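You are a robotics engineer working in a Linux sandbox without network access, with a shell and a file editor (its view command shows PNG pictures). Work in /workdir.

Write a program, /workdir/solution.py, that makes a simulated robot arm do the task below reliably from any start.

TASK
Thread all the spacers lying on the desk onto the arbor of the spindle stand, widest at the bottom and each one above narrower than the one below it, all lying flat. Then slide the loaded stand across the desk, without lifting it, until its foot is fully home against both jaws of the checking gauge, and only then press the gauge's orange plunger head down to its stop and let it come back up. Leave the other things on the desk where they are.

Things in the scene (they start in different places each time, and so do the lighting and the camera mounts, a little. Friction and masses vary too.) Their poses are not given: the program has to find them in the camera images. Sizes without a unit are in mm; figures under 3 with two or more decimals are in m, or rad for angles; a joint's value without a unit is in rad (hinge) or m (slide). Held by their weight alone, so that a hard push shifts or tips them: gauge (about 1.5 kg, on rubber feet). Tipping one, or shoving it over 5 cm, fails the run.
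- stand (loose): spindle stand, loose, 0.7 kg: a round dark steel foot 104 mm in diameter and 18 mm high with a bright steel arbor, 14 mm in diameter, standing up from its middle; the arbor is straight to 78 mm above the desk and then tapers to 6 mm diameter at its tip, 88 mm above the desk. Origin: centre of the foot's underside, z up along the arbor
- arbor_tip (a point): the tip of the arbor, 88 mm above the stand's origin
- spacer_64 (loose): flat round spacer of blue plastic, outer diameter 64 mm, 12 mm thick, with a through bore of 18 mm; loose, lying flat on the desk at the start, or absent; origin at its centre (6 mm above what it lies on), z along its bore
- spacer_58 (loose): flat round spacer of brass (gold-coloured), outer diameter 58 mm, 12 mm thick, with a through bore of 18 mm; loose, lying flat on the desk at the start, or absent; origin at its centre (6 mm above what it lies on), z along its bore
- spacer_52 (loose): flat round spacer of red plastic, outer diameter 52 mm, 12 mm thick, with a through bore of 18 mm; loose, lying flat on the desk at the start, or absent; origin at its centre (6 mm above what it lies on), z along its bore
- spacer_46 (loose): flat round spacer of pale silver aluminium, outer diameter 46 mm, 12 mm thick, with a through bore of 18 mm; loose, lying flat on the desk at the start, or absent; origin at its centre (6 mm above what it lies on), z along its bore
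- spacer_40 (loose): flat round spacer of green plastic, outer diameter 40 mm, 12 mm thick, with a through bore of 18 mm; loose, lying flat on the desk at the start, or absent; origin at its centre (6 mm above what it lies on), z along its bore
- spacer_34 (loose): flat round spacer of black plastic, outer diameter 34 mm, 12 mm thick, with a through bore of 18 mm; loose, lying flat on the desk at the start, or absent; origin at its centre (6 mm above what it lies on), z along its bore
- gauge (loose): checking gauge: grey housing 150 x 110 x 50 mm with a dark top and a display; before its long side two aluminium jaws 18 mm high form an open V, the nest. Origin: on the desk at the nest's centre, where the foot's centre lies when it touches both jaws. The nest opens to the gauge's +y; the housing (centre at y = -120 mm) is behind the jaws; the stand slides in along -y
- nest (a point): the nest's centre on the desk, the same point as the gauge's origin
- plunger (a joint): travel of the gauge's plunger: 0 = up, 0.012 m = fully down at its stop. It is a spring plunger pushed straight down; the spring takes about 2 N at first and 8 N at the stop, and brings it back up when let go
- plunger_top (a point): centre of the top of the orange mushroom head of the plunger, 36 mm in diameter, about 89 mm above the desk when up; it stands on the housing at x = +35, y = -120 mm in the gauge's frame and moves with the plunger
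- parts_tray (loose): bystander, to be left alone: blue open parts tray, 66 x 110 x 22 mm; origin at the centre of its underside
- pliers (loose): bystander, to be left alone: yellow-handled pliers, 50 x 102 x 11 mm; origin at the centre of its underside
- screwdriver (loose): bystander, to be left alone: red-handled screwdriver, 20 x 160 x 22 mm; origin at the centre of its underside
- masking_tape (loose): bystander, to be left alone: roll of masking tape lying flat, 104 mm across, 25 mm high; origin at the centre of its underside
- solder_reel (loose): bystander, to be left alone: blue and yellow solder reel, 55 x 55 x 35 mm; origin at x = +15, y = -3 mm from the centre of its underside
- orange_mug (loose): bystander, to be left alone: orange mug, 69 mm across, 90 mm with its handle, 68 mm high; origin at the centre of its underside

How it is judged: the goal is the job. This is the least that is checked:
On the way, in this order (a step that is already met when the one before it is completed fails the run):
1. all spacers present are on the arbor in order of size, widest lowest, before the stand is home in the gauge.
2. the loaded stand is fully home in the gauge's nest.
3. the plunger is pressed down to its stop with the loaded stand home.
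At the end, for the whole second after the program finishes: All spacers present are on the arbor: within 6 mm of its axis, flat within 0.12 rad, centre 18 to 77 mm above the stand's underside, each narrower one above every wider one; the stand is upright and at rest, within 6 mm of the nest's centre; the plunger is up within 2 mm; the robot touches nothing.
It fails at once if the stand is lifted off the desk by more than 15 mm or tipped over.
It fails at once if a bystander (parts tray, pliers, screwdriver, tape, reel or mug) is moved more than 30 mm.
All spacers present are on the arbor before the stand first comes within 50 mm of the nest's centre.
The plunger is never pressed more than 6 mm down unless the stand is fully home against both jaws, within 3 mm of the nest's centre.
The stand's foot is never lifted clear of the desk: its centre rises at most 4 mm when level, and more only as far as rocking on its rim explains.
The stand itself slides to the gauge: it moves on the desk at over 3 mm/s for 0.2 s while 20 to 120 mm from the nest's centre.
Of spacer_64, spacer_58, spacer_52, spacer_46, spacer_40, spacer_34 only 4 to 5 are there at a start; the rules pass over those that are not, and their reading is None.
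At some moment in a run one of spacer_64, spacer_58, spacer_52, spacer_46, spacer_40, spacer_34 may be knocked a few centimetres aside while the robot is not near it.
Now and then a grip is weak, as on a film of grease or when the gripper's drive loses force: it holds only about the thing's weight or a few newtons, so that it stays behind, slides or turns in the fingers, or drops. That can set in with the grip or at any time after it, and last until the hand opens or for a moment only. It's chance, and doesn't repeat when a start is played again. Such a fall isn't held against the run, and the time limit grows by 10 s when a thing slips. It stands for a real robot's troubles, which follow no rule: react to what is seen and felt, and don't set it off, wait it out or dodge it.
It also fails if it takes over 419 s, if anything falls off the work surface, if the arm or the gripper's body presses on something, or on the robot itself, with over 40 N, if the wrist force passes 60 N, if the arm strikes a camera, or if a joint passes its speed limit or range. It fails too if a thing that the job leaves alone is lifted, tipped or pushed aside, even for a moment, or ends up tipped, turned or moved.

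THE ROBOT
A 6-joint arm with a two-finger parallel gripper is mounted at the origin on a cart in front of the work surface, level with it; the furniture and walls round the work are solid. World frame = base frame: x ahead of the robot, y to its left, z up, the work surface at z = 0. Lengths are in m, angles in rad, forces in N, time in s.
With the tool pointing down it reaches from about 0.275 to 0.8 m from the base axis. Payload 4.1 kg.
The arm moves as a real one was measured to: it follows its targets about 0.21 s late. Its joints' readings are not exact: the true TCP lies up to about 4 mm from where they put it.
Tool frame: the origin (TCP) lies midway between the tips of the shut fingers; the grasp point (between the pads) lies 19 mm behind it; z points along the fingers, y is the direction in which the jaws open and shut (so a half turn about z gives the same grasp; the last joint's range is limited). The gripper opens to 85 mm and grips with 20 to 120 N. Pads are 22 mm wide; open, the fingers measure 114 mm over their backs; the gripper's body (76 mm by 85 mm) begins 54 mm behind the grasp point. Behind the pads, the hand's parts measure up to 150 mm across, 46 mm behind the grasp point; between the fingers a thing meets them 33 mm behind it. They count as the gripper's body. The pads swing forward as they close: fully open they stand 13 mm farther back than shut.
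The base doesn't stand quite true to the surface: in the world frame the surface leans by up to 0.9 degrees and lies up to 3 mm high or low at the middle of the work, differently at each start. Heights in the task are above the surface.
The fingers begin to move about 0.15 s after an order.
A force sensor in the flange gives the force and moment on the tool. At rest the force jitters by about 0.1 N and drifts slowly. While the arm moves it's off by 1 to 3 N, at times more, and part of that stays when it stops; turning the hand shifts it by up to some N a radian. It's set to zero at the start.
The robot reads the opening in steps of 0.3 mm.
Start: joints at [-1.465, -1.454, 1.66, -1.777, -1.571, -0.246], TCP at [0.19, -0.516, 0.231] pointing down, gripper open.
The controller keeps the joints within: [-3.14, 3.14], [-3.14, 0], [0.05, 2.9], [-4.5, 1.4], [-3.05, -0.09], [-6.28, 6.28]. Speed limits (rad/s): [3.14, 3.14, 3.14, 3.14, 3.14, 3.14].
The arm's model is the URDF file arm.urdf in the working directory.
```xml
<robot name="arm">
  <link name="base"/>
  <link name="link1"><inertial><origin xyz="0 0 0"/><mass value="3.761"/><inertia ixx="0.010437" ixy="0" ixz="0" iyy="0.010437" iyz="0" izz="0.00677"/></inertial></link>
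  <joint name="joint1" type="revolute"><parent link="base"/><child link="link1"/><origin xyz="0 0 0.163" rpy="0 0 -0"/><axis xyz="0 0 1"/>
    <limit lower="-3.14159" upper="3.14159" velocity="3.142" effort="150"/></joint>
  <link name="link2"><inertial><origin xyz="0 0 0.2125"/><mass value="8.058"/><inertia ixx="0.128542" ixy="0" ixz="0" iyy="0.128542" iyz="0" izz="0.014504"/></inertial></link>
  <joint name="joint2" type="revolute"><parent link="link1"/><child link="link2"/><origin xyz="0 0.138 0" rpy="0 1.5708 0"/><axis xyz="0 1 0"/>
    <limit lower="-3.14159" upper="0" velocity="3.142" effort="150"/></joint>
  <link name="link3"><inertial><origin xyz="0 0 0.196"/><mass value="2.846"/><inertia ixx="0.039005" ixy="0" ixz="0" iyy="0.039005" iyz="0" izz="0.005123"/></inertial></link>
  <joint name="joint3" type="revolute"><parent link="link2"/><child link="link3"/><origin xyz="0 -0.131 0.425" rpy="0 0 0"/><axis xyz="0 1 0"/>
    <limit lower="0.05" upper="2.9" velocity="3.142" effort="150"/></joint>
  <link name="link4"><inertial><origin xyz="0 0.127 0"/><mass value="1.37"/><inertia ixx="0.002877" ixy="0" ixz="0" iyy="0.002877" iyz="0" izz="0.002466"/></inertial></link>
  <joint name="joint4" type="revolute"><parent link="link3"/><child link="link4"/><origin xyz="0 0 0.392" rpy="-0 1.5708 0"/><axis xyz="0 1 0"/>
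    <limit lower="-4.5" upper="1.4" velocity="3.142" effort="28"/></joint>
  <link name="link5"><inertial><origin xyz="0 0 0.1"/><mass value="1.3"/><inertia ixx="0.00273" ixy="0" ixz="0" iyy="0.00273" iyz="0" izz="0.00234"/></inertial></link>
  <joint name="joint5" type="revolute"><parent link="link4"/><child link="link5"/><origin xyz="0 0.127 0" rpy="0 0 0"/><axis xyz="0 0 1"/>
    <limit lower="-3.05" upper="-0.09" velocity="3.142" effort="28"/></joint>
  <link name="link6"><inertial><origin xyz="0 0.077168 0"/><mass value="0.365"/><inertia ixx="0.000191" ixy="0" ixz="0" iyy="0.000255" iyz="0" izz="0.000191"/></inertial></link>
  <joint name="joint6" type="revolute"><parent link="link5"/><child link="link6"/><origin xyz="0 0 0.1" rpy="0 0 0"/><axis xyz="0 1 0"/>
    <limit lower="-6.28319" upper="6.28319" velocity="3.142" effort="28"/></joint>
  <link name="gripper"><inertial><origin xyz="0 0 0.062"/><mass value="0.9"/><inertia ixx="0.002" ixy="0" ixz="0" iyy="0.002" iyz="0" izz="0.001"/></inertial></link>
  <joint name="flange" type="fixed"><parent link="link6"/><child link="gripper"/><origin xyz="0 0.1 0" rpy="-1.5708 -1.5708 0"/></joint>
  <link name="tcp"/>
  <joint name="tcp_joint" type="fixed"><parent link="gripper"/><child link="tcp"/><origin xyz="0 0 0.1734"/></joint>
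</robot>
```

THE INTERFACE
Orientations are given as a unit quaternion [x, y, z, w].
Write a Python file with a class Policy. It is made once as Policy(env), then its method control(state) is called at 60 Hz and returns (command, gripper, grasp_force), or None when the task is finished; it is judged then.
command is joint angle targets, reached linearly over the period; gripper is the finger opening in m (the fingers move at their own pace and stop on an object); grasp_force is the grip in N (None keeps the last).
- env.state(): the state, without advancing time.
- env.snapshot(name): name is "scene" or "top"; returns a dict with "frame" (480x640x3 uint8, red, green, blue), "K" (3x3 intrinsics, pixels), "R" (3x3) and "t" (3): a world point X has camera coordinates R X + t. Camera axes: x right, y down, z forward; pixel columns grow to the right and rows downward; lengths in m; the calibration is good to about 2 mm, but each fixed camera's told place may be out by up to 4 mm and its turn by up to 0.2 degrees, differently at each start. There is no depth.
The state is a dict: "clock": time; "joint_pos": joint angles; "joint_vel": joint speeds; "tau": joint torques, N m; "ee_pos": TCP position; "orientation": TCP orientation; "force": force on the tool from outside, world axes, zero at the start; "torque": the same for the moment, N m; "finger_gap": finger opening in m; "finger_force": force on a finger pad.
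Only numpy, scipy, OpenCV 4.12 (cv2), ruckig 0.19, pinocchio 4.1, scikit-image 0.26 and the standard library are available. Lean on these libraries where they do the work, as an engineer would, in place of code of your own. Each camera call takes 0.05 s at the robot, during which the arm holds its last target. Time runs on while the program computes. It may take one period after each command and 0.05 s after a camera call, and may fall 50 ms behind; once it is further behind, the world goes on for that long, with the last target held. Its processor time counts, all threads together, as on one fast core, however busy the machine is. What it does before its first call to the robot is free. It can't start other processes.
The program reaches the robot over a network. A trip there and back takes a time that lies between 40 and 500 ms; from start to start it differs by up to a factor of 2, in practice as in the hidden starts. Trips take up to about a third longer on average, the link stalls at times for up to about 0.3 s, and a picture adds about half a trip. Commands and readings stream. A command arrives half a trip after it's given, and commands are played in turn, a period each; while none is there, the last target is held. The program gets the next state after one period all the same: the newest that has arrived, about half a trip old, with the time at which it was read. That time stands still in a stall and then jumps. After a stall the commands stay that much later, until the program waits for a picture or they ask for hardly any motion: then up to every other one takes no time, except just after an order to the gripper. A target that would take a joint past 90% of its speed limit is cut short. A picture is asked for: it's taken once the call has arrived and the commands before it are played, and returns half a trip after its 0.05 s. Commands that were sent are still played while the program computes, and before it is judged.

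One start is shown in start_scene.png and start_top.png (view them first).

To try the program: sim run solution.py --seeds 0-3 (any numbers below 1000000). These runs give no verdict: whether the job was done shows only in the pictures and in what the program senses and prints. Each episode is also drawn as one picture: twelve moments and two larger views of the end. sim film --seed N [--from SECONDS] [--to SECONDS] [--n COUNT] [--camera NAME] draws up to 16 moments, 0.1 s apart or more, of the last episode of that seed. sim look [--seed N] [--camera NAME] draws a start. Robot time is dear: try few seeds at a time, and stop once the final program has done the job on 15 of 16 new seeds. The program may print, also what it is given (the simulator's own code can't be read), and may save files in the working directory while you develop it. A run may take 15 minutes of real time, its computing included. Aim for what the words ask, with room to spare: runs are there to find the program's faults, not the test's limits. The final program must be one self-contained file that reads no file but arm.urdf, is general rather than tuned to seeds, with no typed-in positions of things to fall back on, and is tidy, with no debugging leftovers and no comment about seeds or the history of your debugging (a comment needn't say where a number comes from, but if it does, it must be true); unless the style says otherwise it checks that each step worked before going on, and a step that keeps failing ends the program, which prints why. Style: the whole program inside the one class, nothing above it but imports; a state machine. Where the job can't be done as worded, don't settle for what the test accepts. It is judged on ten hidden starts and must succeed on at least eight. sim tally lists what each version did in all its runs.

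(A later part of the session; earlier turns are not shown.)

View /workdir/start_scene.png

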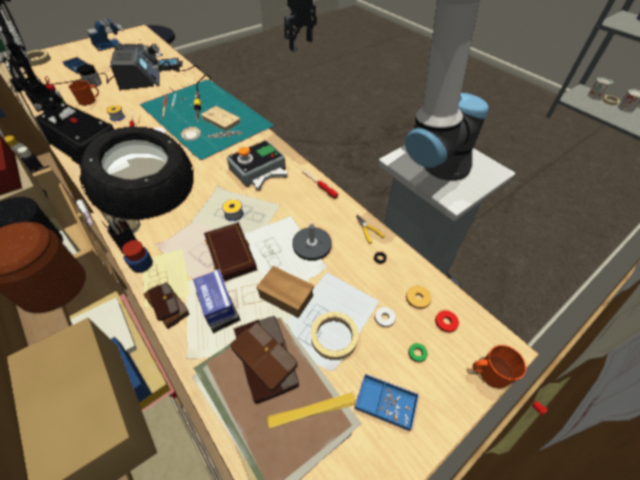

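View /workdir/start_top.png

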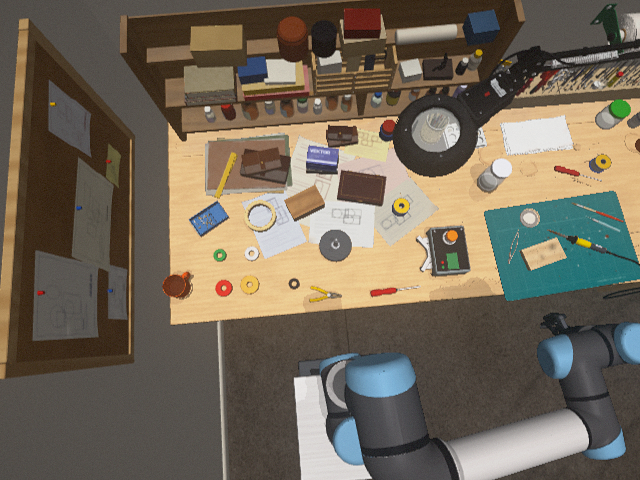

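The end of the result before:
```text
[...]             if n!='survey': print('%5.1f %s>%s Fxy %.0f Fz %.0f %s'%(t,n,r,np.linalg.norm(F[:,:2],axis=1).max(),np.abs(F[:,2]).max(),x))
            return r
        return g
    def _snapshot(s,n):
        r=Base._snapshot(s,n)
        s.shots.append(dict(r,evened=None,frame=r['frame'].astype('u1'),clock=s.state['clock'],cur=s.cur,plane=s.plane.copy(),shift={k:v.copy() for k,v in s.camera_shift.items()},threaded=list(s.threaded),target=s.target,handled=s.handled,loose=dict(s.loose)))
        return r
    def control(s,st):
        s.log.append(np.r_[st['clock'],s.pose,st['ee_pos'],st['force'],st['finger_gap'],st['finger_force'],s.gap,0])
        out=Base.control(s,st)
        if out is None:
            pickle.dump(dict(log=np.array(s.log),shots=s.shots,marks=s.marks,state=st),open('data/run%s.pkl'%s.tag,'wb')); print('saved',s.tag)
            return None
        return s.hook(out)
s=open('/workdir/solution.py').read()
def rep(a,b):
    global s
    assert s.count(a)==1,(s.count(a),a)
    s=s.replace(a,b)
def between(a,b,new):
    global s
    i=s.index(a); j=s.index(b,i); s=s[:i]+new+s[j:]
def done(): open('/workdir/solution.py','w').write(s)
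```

```bash
cd /workdir; sed -n 284,520p solution.py
```

```bash
cd /workdir; sed -n 520,730p solution.py
```

```text
        stack_top = self.FOOT_HEIGHT + self.THICKNESS * len(self.threaded)
        release = max(self.LOWEST_OVER_ARBOR, stack_top + 0.003 - hang)
        blocked = yield from self._feel_down(self._desk(self.stand) + release, 0.006, 10.0, held=width)
        underside = self.pose[2] - self._desk(self.stand) + hang
        if blocked and underside > self.ARBOR_SHOULDER + 0.001 and self._holding(width):
            self._retry(f"spacer {size} caught on the arbor's tip")
            return "SET_DOWN"
        yield from self._open(width + 0.012)
        return "INSPECT"

    def _set_down(self):
        """Lay the held spacer flat on a free patch of desk, to be gripped afresh."""
        width = self.target / 1000
        spot = self._free_spot(self.pose[:2], self.target)
        level = self.GRIP_HEIGHT - self._pad_setback(width)
        if np.linalg.norm(self.pose[:2] - self.stand) < self.FOOT_RADIUS + width / 2:
            yield from self._rise(self.ARBOR_TIP + 0.005 + width / 2)
        yield from self._move_over(spot, self.pose[2] - self._desk(self.pose[:2]), speed=0.15)
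        yield from self._move_over(spot, level + width / 2 + 0.005)
        if "axis" in self.loose[self.target]:
            # Tilted, a spacer that is held on edge falls flat when it is let go.
            lean = np.sign(self._unit(self.pose[3] + np.pi / 2) @ (self.stand - spot))
            yield from self._move(self.pose + [0, 0, 0, 0, 0.5 * lean], speed=0.2)
            level += 0.006
        yield from self._feel_down(self._desk(spot) + level + 3 * self._desk_doubt(spot), 0.003, 6.0, held=width)
        yield from self._open(width + 0.016)
        return "INSPECT"

    def _slide(self):
        """Push the loaded stand to just short of the nest, and tie the top camera to it there."""
        goal = self.nest + 0.025 * self._unit(self.gauge_yaw + np.pi / 2)
        direction = self._direction(goal - self.stand)
        yield from self._get_behind_stand(direction)
        tare = self._force()
        resistance = []
        for _ in self._move(self._push_pose(goal, direction), speed=0.05):
            resistance.append((tare - self._force(3))[:2] @ direction)
            if resistance[-1] > 20:
                yield from self._back_off(direction)
                raise RuntimeError("the stand is blocked on its way to the gauge")
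            yield
        self.slide_force = np.median(resistance[len(resistance) // 2:])
        yield from self._settle()
        yield from self._back_off(direction)

        yield from self._look()
        if np.linalg.norm(goal - self.stand) > 0.010:
            self._retry("the stand did not follow the fingers")
            return "SEAT" if np.linalg.norm(self.nest - self.stand) < 0.05 else "SLIDE"
        correction = goal - self.stand
        self.camera_shift["top"] += correction
        self.stand, self.nest = goal, self.nest + correction
        return "SEAT"

    def _seat(self):
        """Push the foot home, giving way sideways for as long as only one jaw pushes back."""
        inward = self._unit(self.gauge_yaw - np.pi / 2)
        sideways = self._unit(self.gauge_yaw)
        far = np.linalg.norm(self.nest - self.stand) > 0.015
        direction = self._direction(self.nest - self.stand) if far else inward
        yield from self._get_behind_stand(direction)
        tare = self._force()
        yield from self._move(self._push_pose(self.nest - 0.004 * direction, direction), speed=0.015)
        met_jaws, last_side = False, 0
        for _ in range(8):
            met_jaws = yield from self._feel(np.r_[inward, 0], 0.010, self.STIFF_LEAD,
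                                             self.slide_force + 4, tare)
            side_force = (self._force(3) - tare)[:2] @ sideways
            if not met_jaws or abs(side_force) < 1.3 or side_force * last_side < 0:
                break
            last_side = np.sign(side_force)
            step = 0.0007 * last_side * sideways - 0.0003 * inward
            yield from self._move(self.pose + np.r_[step, 0, 0, 0])
            yield from self._wait(0.8)
        yield from self._back_off(direction)

        nest = self.nest
        yield from self._look()
        gauge_gave_way = (self.nest - nest) @ inward > 0.002
        if not (self._is_home() and (met_jaws or gauge_gave_way)):
            self._retry("the stand is not fully home")
            return "SEAT"
        return "PRESS"

    def _press(self):
        """Press the plunger to its stop, let it up again and check the result."""
        head = self.nest + self._turn(self.gauge_yaw) @ self.HEAD_IN_GAUGE
        before = self._head_in_scene(head)
        self.gap = 0.0
        yield from self._move_over(head, self.TRAVEL_HEIGHT, self.gauge_yaw)
        yield from self._move_over(head, self.HEAD_TOP + 0.009)
        yield from self._settle()
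        tare, down = self._force(), np.array([0, 0, -1.0])
        at_stop = False
        if (yield from self._feel(down, 0.022, 0.0025, 4.5, tare)):
            sprung = self.pose[2]
            at_stop = yield from self._feel(down, self.PLUNGER_TRAVEL, 1.4 * self.STIFF_LEAD, 12.5, tare)
            at_stop = at_stop and sprung - self.pose[2] > self.PLUNGER_TRAVEL / 4
            yield from self._wait(0.5)
        yield from self._move_over(head, self.HEAD_TOP + 0.009, speed=0.03)

        yield from self._look()
        if np.linalg.norm(self._head_in_scene(head) - before) > 0.003:
            raise RuntimeError("the plunger did not come back up")
        if not self._is_home():
            self._retry("the stand is not fully home")
            return "SEAT"
        if not at_stop:
            self._retry("the plunger's stop was not felt")
            return "PRESS"
        return "DONE"

    # ------------------------------------------------------------------ pushing

    def _push_pose(self, foot, direction):
        """Pose at which both fingertips touch the rim of a foot centred at `foot`."""
        yaw = self._nearest_yaw(self._heading(direction) + np.pi / 2)
        tilt = self.PUSH_TILT * np.sign(self._unit(yaw + np.pi / 2) @ direction)
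        reach = self.PAD_HALF_WIDTH + np.sqrt(self.FOOT_RADIUS ** 2 - (self.PUSH_GAP / 2) ** 2)
        xy = foot - reach * direction
        return np.r_[xy, self._desk(xy) + self.PUSH_HEIGHT - self._pad_setback(self.PUSH_GAP), yaw, tilt]

    def _get_behind_stand(self, direction):
        self.gap = self.PUSH_GAP
        pose = self._push_pose(self.stand - 0.007 * direction, direction)
        yield from self._move(pose + [0, 0, self.TRAVEL_HEIGHT, 0, 0])
        yield from self._move(pose, speed=0.2)
        yield from self._settle()

    def _back_off(self, direction):
        yield from self._move(self.pose - np.r_[0.007 * direction, 0, 0, 0], speed=0.05)
        yield from self._rise(self.TRAVEL_HEIGHT)

    # ------------------------------------------------------------------ motion and touch

    def _command(self, pose):
        """Make `pose` the target, solving for the joints from their last values."""
        rotation = Rotation.from_euler("ZXY", [pose[3] + np.pi / 2, np.pi, pose[4]]).as_matrix()
        for _ in range(2):
            jacobian = pin.computeFrameJacobian(self.model, self.data, self.joints, self.tcp,
                                                pin.LOCAL_WORLD_ALIGNED)
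            frame = pin.updateFramePlacement(self.model, self.data, self.tcp)
            error = np.r_[pose[:3] - frame.translation, pin.log3(rotation @ frame.rotation.T)]
            self.joints = self.joints + np.linalg.solve(jacobian, error)
        self.pose = np.array(pose)

    def _move(self, goal, speed=0.5):
        """Go to a pose in a straight line, from rest to rest."""
        start, change = self.pose, goal - self.pose
        length = np.linalg.norm(change[:3]) + 0.25 * np.abs(change[3:]).max()
        if length < 1e-5:
            return
        limits, path = InputParameter(1), Trajectory(1)
        limits.current_position, limits.target_position = [0.0], [length]
        limits.max_velocity, limits.max_acceleration, limits.max_jerk = [speed], [1.0], [6.0]
        Ruckig(1).calculate(limits, path)
        for time in np.arange(0, path.duration, self.PERIOD) + self.PERIOD:
            self._command(start + change * path.at_time(min(time, path.duration))[0][0] / length)
            yield

    def _move_over(self, xy, height, yaw=None, speed=0.5):
        """Go, pointing down, to `height` above the desk at xy."""
        yaw = self.pose[3] if yaw is None else self._nearest_yaw(yaw)
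        yield from self._move(np.r_[xy, self._desk(xy) + height, yaw, 0], speed)

    def _rise(self, height):
        climb = self._desk(self.pose[:2]) + height - self.pose[2]
        yield from self._move(self.pose + [0, 0, max(climb, 0), 0, 0], speed=0.25)

    def _nearest_yaw(self, yaw):
        return self.pose[3] + (yaw - self.pose[3] + np.pi / 2) % np.pi - np.pi / 2

    def _wait(self, seconds):
        for _ in range(round(seconds / self.PERIOD)):
            yield

    def _settle(self):
        """Wait until the readings show the arm at its target."""
        deadline = self.state["clock"] + 2.0
        while np.abs(self.state["joint_pos"] - self.joints).max() > 0.0005 and self.state["clock"] < deadline:
            yield
        yield from self._wait(0.15)

    def _force(self, samples=8):
        return np.median(list(self.forces)[-samples:], axis=0)

    def _feel(self, direction, distance, lead, limit, tare, held=None):
        """Advance until the resistance passes `limit` (True) or `distance` is covered (False).

        The target leads the reported position by at most `lead` plus the arm's give under the load,
        which bounds the overshoot whatever the network's delay. On contact it returns to that position.
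        If a thing of width `held` drops out of the fingers, it stops (False) before they land on it.
        """
        start, covered, deadline = self.pose, 0.0, self.state["clock"] + 3.0
        while self.state["clock"] < deadline:
            reached = (self.state["ee_pos"] - start[:3]) @ direction
            resistance = (tare - self._force(3)) @ direction
            if resistance > limit or (held and not self._holding(held)):
                self._command(start + np.r_[reached * direction, 0, 0])
                return resistance > limit
            if reached > distance - 0.0004:
                break
            leash = reached + lead + max(resistance, 0) / self.ARM_STIFFNESS
            advanced = min(distance, covered + 2 * lead * self.PERIOD, leash)
            if advanced > covered + 1e-6:
                covered, deadline = advanced, self.state["clock"] + 3.0
                self._command(start + np.r_[covered * direction, 0, 0])
            yield
        return False

    def _feel_down(self, z, lead, limit, held=None):
        yield from self._settle()
        down = np.array([0, 0, -1.0])
        return (yield from self._feel(down, self.pose[2] - z, lead, limit, self._force(), held))

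    def _desk_doubt(self, xy):
        row = np.r_[1, xy - self.plane_origin]
        return np.sqrt(row @ self.plane_cov @ row)

    def _touch_desk(self, xy):
        """Find the desk under xy with the fingertips and update the plane; False if it isn't met."""
        margin, setback = 3 * self._desk_doubt(xy) + 0.001, self._pad_setback(self.gap)
        yield from self._move_over(xy, margin - setback, speed=0.2)
        if not (yield from self._feel_down(self._desk(xy) - margin - setback, self.STIFF_LEAD, 3.0)):
            return False
        row = np.r_[1, xy - self.plane_origin]
        gain = self.plane_cov @ row / (row @ self.plane_cov @ row + 0.0004 ** 2)
        self.plane = self.plane + gain * (self.pose[2] + setback - self._desk(xy))
        self.plane_cov = self.plane_cov - np.outer(gain, row @ self.plane_cov)
        self._command(self.pose + [0, 0, 0.002, 0, 0])
        return True

    # ------------------------------------------------------------------ gripper

    @staticmethod
    def _pad_setback(gap):
        """How far the fingertips stand behind the TCP; they swing on a 57.5 mm link."""
```

```text
        """How far the fingertips stand behind the TCP; they swing on a 57.5 mm link."""
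        return 0.0572 - np.sqrt(0.0575 ** 2 - (gap / 2 - 0.0055) ** 2)

    def _holding(self, width):
        """Whether the closed fingers still have a thing of this width between them."""
        slack = width - self.state["finger_gap"]
        return slack > -0.003 and (slack < 0.005 or self.state["finger_force"] > 0.3)

    def _firm(self):
        return self.state["finger_force"] > 0.75 * self.GRIP_FORCE

    def _grasp(self, width):
        """Close on a thing of this width, but not so far that empty fingers swing into the desk."""
        self.gap = width - 0.008
        deadline = self.state["clock"] + 2.5
        while self.state["clock"] < deadline:
            if self.state["finger_force"] > 1 or self.state["finger_gap"] < self.gap + 0.001:
                break
            yield
        yield from self._wait(0.25)
        return self._holding(width) and self._firm()

    def _open(self, gap):
        self.gap = min(gap, self.OPEN)
        deadline = self.state["clock"] + 2.5
        while self.state["finger_gap"] < self.gap - 0.002 and self.state["clock"] < deadline:
            yield

    # ------------------------------------------------------------------ the scene

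    def _snapshot(self, name):
        shot = self.env.snapshot(name)
        frame = np.float32(shot["frame"])
        evened = frame * 230 / np.maximum(frame.max(-1, keepdims=True), 110)
        return dict(shot, name=name, frame=frame, evened=evened)

    def _look(self):
        """Park the arm out of the cameras' way, take both pictures and find the stand and the gauge."""
        if np.linalg.norm(self.pose - self.park_pose) > 1e-4:
            yield from self._rise(self.TRAVEL_HEIGHT)
            yield from self._move(self.park_pose)
        while True:
            self.scene, self.top = self._snapshot("scene"), self._snapshot("top")
            stand, gauge = self._find_stand(self.top, self.work_grid), self._find_gauge(self.top)
            yield
            if stand is not None and gauge is not None:
                self.stand, (self.nest, self.gauge_yaw) = stand, gauge
                return
            self._retry("the stand or the gauge is not in sight", limit=5)

    def _sight_spacers(self):
        """Update the loose spacers from the latest pictures; returns the sizes that were seen."""
        seen = {}
        for size in self.SPACERS:
            if size in self.loose or (size not in self.threaded and len(self.loose) + len(self.threaded) < 5):
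                if self.handled and size == self.target:
                    sighting = self._find_dropped(size) or self._find_tumbled(size) or self._find_lying(size)
                else:
                    sighting = self._find_lying(size)
                if sighting:
                    seen[size] = sighting
        self.loose.update(seen)
        return set(seen)

    def _on_arbor(self, size):
        """Whether this spacer is the top of the stack, lying at the height where it belongs."""
        height = self.FOOT_HEIGHT + self.THICKNESS * (len(self.threaded) + 1)
        share = self._face_share(self.top, self.stand, 0.012, size / 2000 - 0.003, height, self.SPACERS[size])
        patch = self._find_tumbled(size)
        hung_up = (patch is not None and np.linalg.norm(patch["xy"] - self.stand) < 0.015
                   and patch["height"] > height + 0.002)
        return share > 0.7 and not hung_up and self._find_dropped(size) is None

    def _is_home(self):
        """Whether the latest picture shows no gap between the foot and either jaw."""
        offset = self.stand - self.nest
        return (self._jaw_normals(self.gauge_yaw) @ offset).max() < 0.001 and np.linalg.norm(offset) < 0.004

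    def _check_from_above(self):
        """With the hand over the target: whether it is seen in place, and whether it or a neighbour has moved."""
        shot = self._snapshot("scene")
        in_place = moved = False
        for size, sighting in self.loose.items():
            window = self._grid(sighting["xy"], 0.12, 0.12)
            was, now = (next(self._spacer_views(view, window, size), None) for view in (self.scene, shot))
            if was is None or now is None:
                continue
            if np.linalg.norm(now - was) < 0.005:
                in_place |= size == self.target
            else:
                moved |= np.linalg.norm(now - self.pose[:2]) < 0.11
        return in_place, moved

    def _round_things(self, but):
        """Centre and radius of the stand's foot and of each loose spacer except one."""
        spacers = [(sighting["xy"], size / 2000) for size, sighting in self.loose.items() if size != but]
        return [(self.stand, self.FOOT_RADIUS)] + spacers

    def _is_propped(self, size):
        """Whether a spacer rests on or against the stand or another spacer, or stands on its edge."""
        xy = self.loose[size]["xy"]
        overlaps = any(np.linalg.norm(xy - centre) < size / 2000 + radius - 0.003
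                       for centre, radius in self._round_things(size))
        return overlaps or self.loose[size]["height"] > 2 * self.RIM_HEIGHT or "axis" in self.loose[size]

    def _not_desk(self, shot, points, height):
        rgb = self._sample(shot, points, height)
        return ~(self._has_colour(rgb, "wood") | self._has_colour(rgb, "silver"))

    def _clutter(self, points, size):
        """Masks of the points with something solid on them, and with something that may be a shadow."""
        rgb = self._sample(self.top, points, 0.006)
        value = rgb.max(-1)
        dim = value < 0.75 * np.percentile(value, 75)
        solid = cv2.morphologyEx(np.uint8(self._not_desk(self.top, points, 0.006)), cv2.MORPH_OPEN,
                                 np.ones((2, 2), np.uint8)) > 0
        own = np.linalg.norm(points - self.loose[size]["xy"], axis=-1) < size / 2000 + 0.006
        solid &= ~own
        for centre, radius in self._round_things(size):
            solid |= np.linalg.norm(points - centre, axis=-1) < radius
        return solid, dim & ~own

    def _plan_grasp(self, size):
        """The yaw and opening that best clear the neighbours, and whether they are still tight."""
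        xy = self.loose[size]["xy"]
        points = self._grid(xy, 0.1, 0.1)
        solid, dim = self._clutter(points, size)
        tall = self._not_desk(self.top, points, 0.065) & self._not_desk(self.scene, points, 0.065)
        tall &= np.linalg.norm(points - xy, axis=-1) > 0.045
        tall |= np.linalg.norm(points - self.stand, axis=-1) < (0.026 if self.threaded else 0.012)
        near_solid, near_tall = (np.clip(1 - distance_transform_edt(~mask) * self.CELL / 0.012, 0, 1) ** 2
                                 if mask.any() else np.zeros(mask.shape) for mask in (solid, tall))
        # The jaws centre a spacer along their axis: best the line from the stand, along which scale errors grow.
        preferred = self._heading(xy - self.stand)
        yaws = [self.loose[size]["axis"]] if "axis" in self.loose[size] else np.radians(np.arange(0, 180, 5))
        plans = []
        for spare, penalty in ((0.020, 0.0), (0.012, 0.02)):
            gap = size / 1000 + spare
            for yaw in yaws:
                along, across = np.moveaxis(np.abs((points - xy) @ self._turn(yaw)), -1, 0)
                fingers = (across < 0.013) & (along > gap / 2) & (along < gap / 2 + 0.015)
                knuckles = (across < 0.018) & (along < gap / 2 + 0.033)
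                cost = (near_solid[fingers].max() + 3 * near_solid[fingers].mean() + near_tall[knuckles].max()
                        + 0.5 * dim[fingers].mean() + 0.03 * np.sin(yaw - preferred) ** 2 + penalty)
                tight = max(near_solid[fingers].max(), near_tall[knuckles].max()) > 0.5
                plans.append((cost, yaw, gap, tight))
        return min(plans)[1:]

    def _free_spot(self, near, size):
        """A place near `near` with room for a spacer and the fingers round it."""
        points = self._grid(near, 0.2, 0.2)
        solid, dim = self._clutter(points, size)
        room = distance_transform_edt(np.pad(~(solid | dim), 1))[1:-1, 1:-1] * self.CELL
        score = np.minimum(room, size / 2000 + 0.035) - 0.1 * np.linalg.norm(points - near, axis=-1)
        score[np.abs(np.linalg.norm(points, axis=-1) - 0.52) > 0.2] = -np.inf
        return points[np.unravel_index(score.argmax(), score.shape)]

    # ------------------------------------------------------------------ vision

    def _desk(self, xy):
        """Height of the desk under xy (any leading shape)."""
        return self.plane[0] + (xy - self.plane_origin) @ self.plane[1:]

    def _sample(self, shot, xy, height):
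        """Colours seen at a 2-D array of points lying `height` above the desk."""
        world = np.dstack([xy - self.camera_shift[shot["name"]], self._desk(xy) + height])
        pixel = (world @ (shot["K"] @ shot["R"]).T + shot["K"] @ shot["t"]).astype(np.float32)
        return cv2.remap(shot["frame"], pixel[..., 0] / pixel[..., 2], pixel[..., 1] / pixel[..., 2],
                         cv2.INTER_LINEAR, borderMode=cv2.BORDER_REPLICATE)

    def _grid(self, centre, half_x, half_y):
        xs, ys = (np.arange(-half, half, self.CELL) for half in (half_x, half_y))
        return centre + np.stack(np.meshgrid(xs, ys, indexing="ij"), -1)

    @staticmethod
    def _unit(angle):
        return np.stack([np.cos(angle), np.sin(angle)], -1)

    @staticmethod
    def _direction(vector):
        return vector / np.linalg.norm(vector)

    @staticmethod
    def _heading(vector):
        return np.arctan2(vector[1], vector[0])

    @staticmethod
    def _turn(angle):
        return np.array([[np.cos(angle), -np.sin(angle)], [np.sin(angle), np.cos(angle)]])

    @staticmethod
    def _eye(shot):
        return -shot["R"].T @ shot["t"]

    def _shade(self, rgb, colour):
        """A grey level that is high on things of this colour and low on the desk."""
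        r, g, b = rgb[..., 0], rgb[..., 1], rgb[..., 2]
        if colour == "silver":
            return np.minimum(np.minimum(r, g), b)
        if colour == "steel":
            # Wood in shadow counts as lit, so that a shadow doesn't pass for part of the foot.
            value = np.maximum(np.maximum(r, g), b)
            wooden = np.clip(((r - b) / (r + 15) - 0.24) / 0.12, 0, 1)
            return -value - wooden * np.maximum(210 - value, 0)
        return rgb @ np.float32(self.SHADES[colour])

    def _has_colour(self, rgb, colour):
        """Mask of the samples that could be of this colour."""
        hsv = cv2.cvtColor(rgb / 255, cv2.COLOR_RGB2HSV)
        hue, spread, sat_low, sat_high, val_low, val_high = self.COLOURS[colour]
        return ((np.abs((hsv[..., 0] - hue + 180) % 360 - 180) <= spread)
```

```bash
cd /workdir; cat > /tmp/e.py <<'E'
exec(open('dev/ed.py').read())
rep("""        blocked = yield from self._feel_down(self._desk(self.stand) + release, 0.006, 10.0, held=width)
""","""        blocked = yield from self._lower_spacer(release, stack_top, 0.006, 10.0)
""")
rep("""        yield from self._feel_down(self._desk(spot) + level + 3 * self._desk_doubt(spot), 0.003, 6.0, held=width)
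""","""        doubt = 3 * self._desk_doubt(spot)
        yield from self._lower_spacer(level + doubt, doubt, 0.003, 6.0)
""")
rep("""    def _desk_doubt(self, xy):
""","""    def _lower_spacer(self, height, floor, lead, limit):
        \"\"\"Lower the hand with the held spacer to `height` above the desk; True if it is blocked on the way.

        It creeps from where the fingertips would meet the spacer, should that drop onto the `floor` below it.
        \"\"\"
        width, desk = self.target / 1000, self._desk(self.pose[:2])
        creep_from = floor + self.THICKNESS + 0.002 - self._pad_setback(self.gap)
        if (yield from self._feel_down(desk + max(height, creep_from), lead, limit, held=width)):
            return True
        if height >= creep_from or not self._holding(width):
            return False
        return (yield from self._feel_down(desk + height, self.STIFF_LEAD, limit, held=width))

    def _desk_doubt(self, xy):
""")
done()
E
python3 /tmp/e.py
cat > dev/drop.txt <<'E'
    TIME_LIMIT=215
    def hook_init(s): s.done=set(); s.td=-9; s.n=0
    def _thread(s):
        s.n+=1
        if s.n==1: return 'SET_DOWN'
        return (yield from Base._thread(s))
    def hook(s,out):
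        if s.target is None: return out
        h=s.state['ee_pos'][2]-s._desk(s.pose[:2])+s._pad_setback(s.target/1000)
        key=(s.cur,s.target); k=len(s.threaded)
        if key not in s.done and ((s.cur=='set_down' and h<.0145) or (s.cur=='thread' and np.linalg.norm(s.pose[:2]-s.stand)<.002 and h<.018+.012*k+.012+{2:.003,3:.0015,4:.008}.get(k,0) and k>=2)):
            print('DROP',key,s.state['clock']); s.done.add(key); s.td=s.state['clock']
        if s.state['clock']<s.td+.25: return out[0],s.target/1000+.002,out[2]
        return out
E
cat solution.py dev/wrap.txt dev/drop.txt > dev/t.py; sim run dev/t.py --seeds 504-505 2>&1 | cut -c1-150 | grep -v inspect
```

```text
seed 504: ran (216.57 s, 2.84 s of it while the program computed)
  peaks (forces smoothed over 0.04 s; joint_speed as a share of its limit): {'wrist_N': 17.88, 'joint_speed': 0.61}
  printed:
      0.8 calibrate>INSPECT Fxy 8 Fz 16 stand [577.8 -22.6] nest [ 515.2 -249.4] -5.4 shift {'top': [-1.0, -2.3], 'scene': [1.1, -4.6]}
    39 s: the fingers got no firm hold of spacer 64; trying again.
     23.8 pick>INSPECT Fxy 7 Fz 14 64 plane [4.  0.8 4.4] ff 0.0 gap 82.4
    50 s: a spacer moved while the hand was on its way to spacer 64; trying again.
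     44.7 pick>INSPECT Fxy 5 Fz 3 64 plane [4.  0.8 4.4] ff 0.0 gap 84.0
     55.2 pick>THREAD Fxy 4 Fz 3 64 plane [4.  0.8 4.4] ff 23.4 gap 61.6
     65.4 thread>SET_DOWN Fxy 0 Fz 0 
    DROP ('set_down', 64) 73.325
     65.4 set_down>INSPECT Fxy 4 Fz 13 
     80.0 pick>THREAD Fxy 4 Fz 9 64 plane [4.  0.8 4.4] ff 22.0 gap 62.2
     90.2 thread>INSPECT Fxy 3 Fz 3 
    104.7 pick>THREAD Fxy 4 Fz 11 58 plane [4.  0.8 4.4] ff 21.5 gap 57.4
    114.5 thread>INSPECT Fxy 3 Fz 3 
    128.5 pick>THREAD Fxy 5 Fz 11 52 plane [4.  0.8 4.4] ff 20.9 gap 50.1
    DROP ('thread', 52) 148.2583
    138.6 thread>INSPECT Fxy 4 Fz 11 
    154.2 pick>THREAD Fxy 8 Fz 14 40 plane [ 3.7 11.5  3.7] ff 20.2 gap 38.4
    DROP ('thread', 40) 178.075
    168.8 thread>INSPECT Fxy 5 Fz 19 
    183.8 pick>THREAD Fxy 4 Fz 13 34 plane [ 3.7 11.5  3.7] ff 19.9 gap 32.3
    DROP ('thread', 34) 198.6917
    193.2 thread>INSPECT Fxy 3 Fz 2 
    Stopped, job not done: out of time
    saved 3885
seed 505: ran (216.53 s, 2.34 s of it while the program computed)
  peaks (forces smoothed over 0.04 s; joint_speed as a share of its limit): {'wrist_N': 17.92, 'joint_speed': 0.6}
  printed:
      0.7 calibrate>INSPECT Fxy 6 Fz 14 stand [561.7 -16.6] nest [ 533.3 -244. ] 11.3 shift {'top': [-0.1, -4.7], 'scene': [2.5, -0.8]}
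     22.7 pick>THREAD Fxy 9 Fz 12 64 plane [ 3.1  1.4 -7.7] ff 22.1 gap 62.8
     41.6 thread>SET_DOWN Fxy 0 Fz 0 
    DROP ('set_down', 64) 48.875
     41.6 set_down>INSPECT Fxy 5 Fz 14 
     55.3 pick>THREAD Fxy 7 Fz 15 64 plane [ 3.1  1.4 -7.7] ff 22.1 gap 62.8
     65.0 thread>INSPECT Fxy 3 Fz 3 
     79.5 pick>THREAD Fxy 7 Fz 19 58 plane [ 3.2  4.7 -6.9] ff 22.0 gap 56.2
     93.0 thread>INSPECT Fxy 3 Fz 3 
    107.3 pick>THREAD Fxy 5 Fz 10 52 plane [ 3.2  4.7 -6.9] ff 21.0 gap 51.3
    DROP ('thread', 52) 125.55
    117.1 thread>INSPECT Fxy 4 Fz 6 
    131.4 pick>THREAD Fxy 4 Fz 5 40 plane [ 3.2  4.7 -6.9] ff 20.1 gap 38.4
    DROP ('thread', 40) 148.7833
    140.4 thread>INSPECT Fxy 5 Fz 17 
    154.3 pick>THREAD Fxy 6 Fz 3 34 plane [ 3.2  4.7 -6.9] ff 20.1 gap 31.7
    DROP ('thread', 34) 169.75
    164.0 thread>INSPECT Fxy 3 Fz 3 
    175.3 slide>SEAT Fxy 5 Fz 5 stand [ 528.3 -223.9] nest [ 533.3 -251.7] 11.4 Fs 2.4 shift [-0. -8.]
    189.1 seat>PRESS Fxy 9 Fz 4 stand [ 533.6 -252.9] nest [ 533.2 -251.7] 11.5
    Stopped, job not done: out of time
    saved 3886
seed 504 drawn, picture: /workdir/pics/film_124_504.png
seed 505 drawn, picture: /workdir/pics/film_124_505.png
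2 run
```

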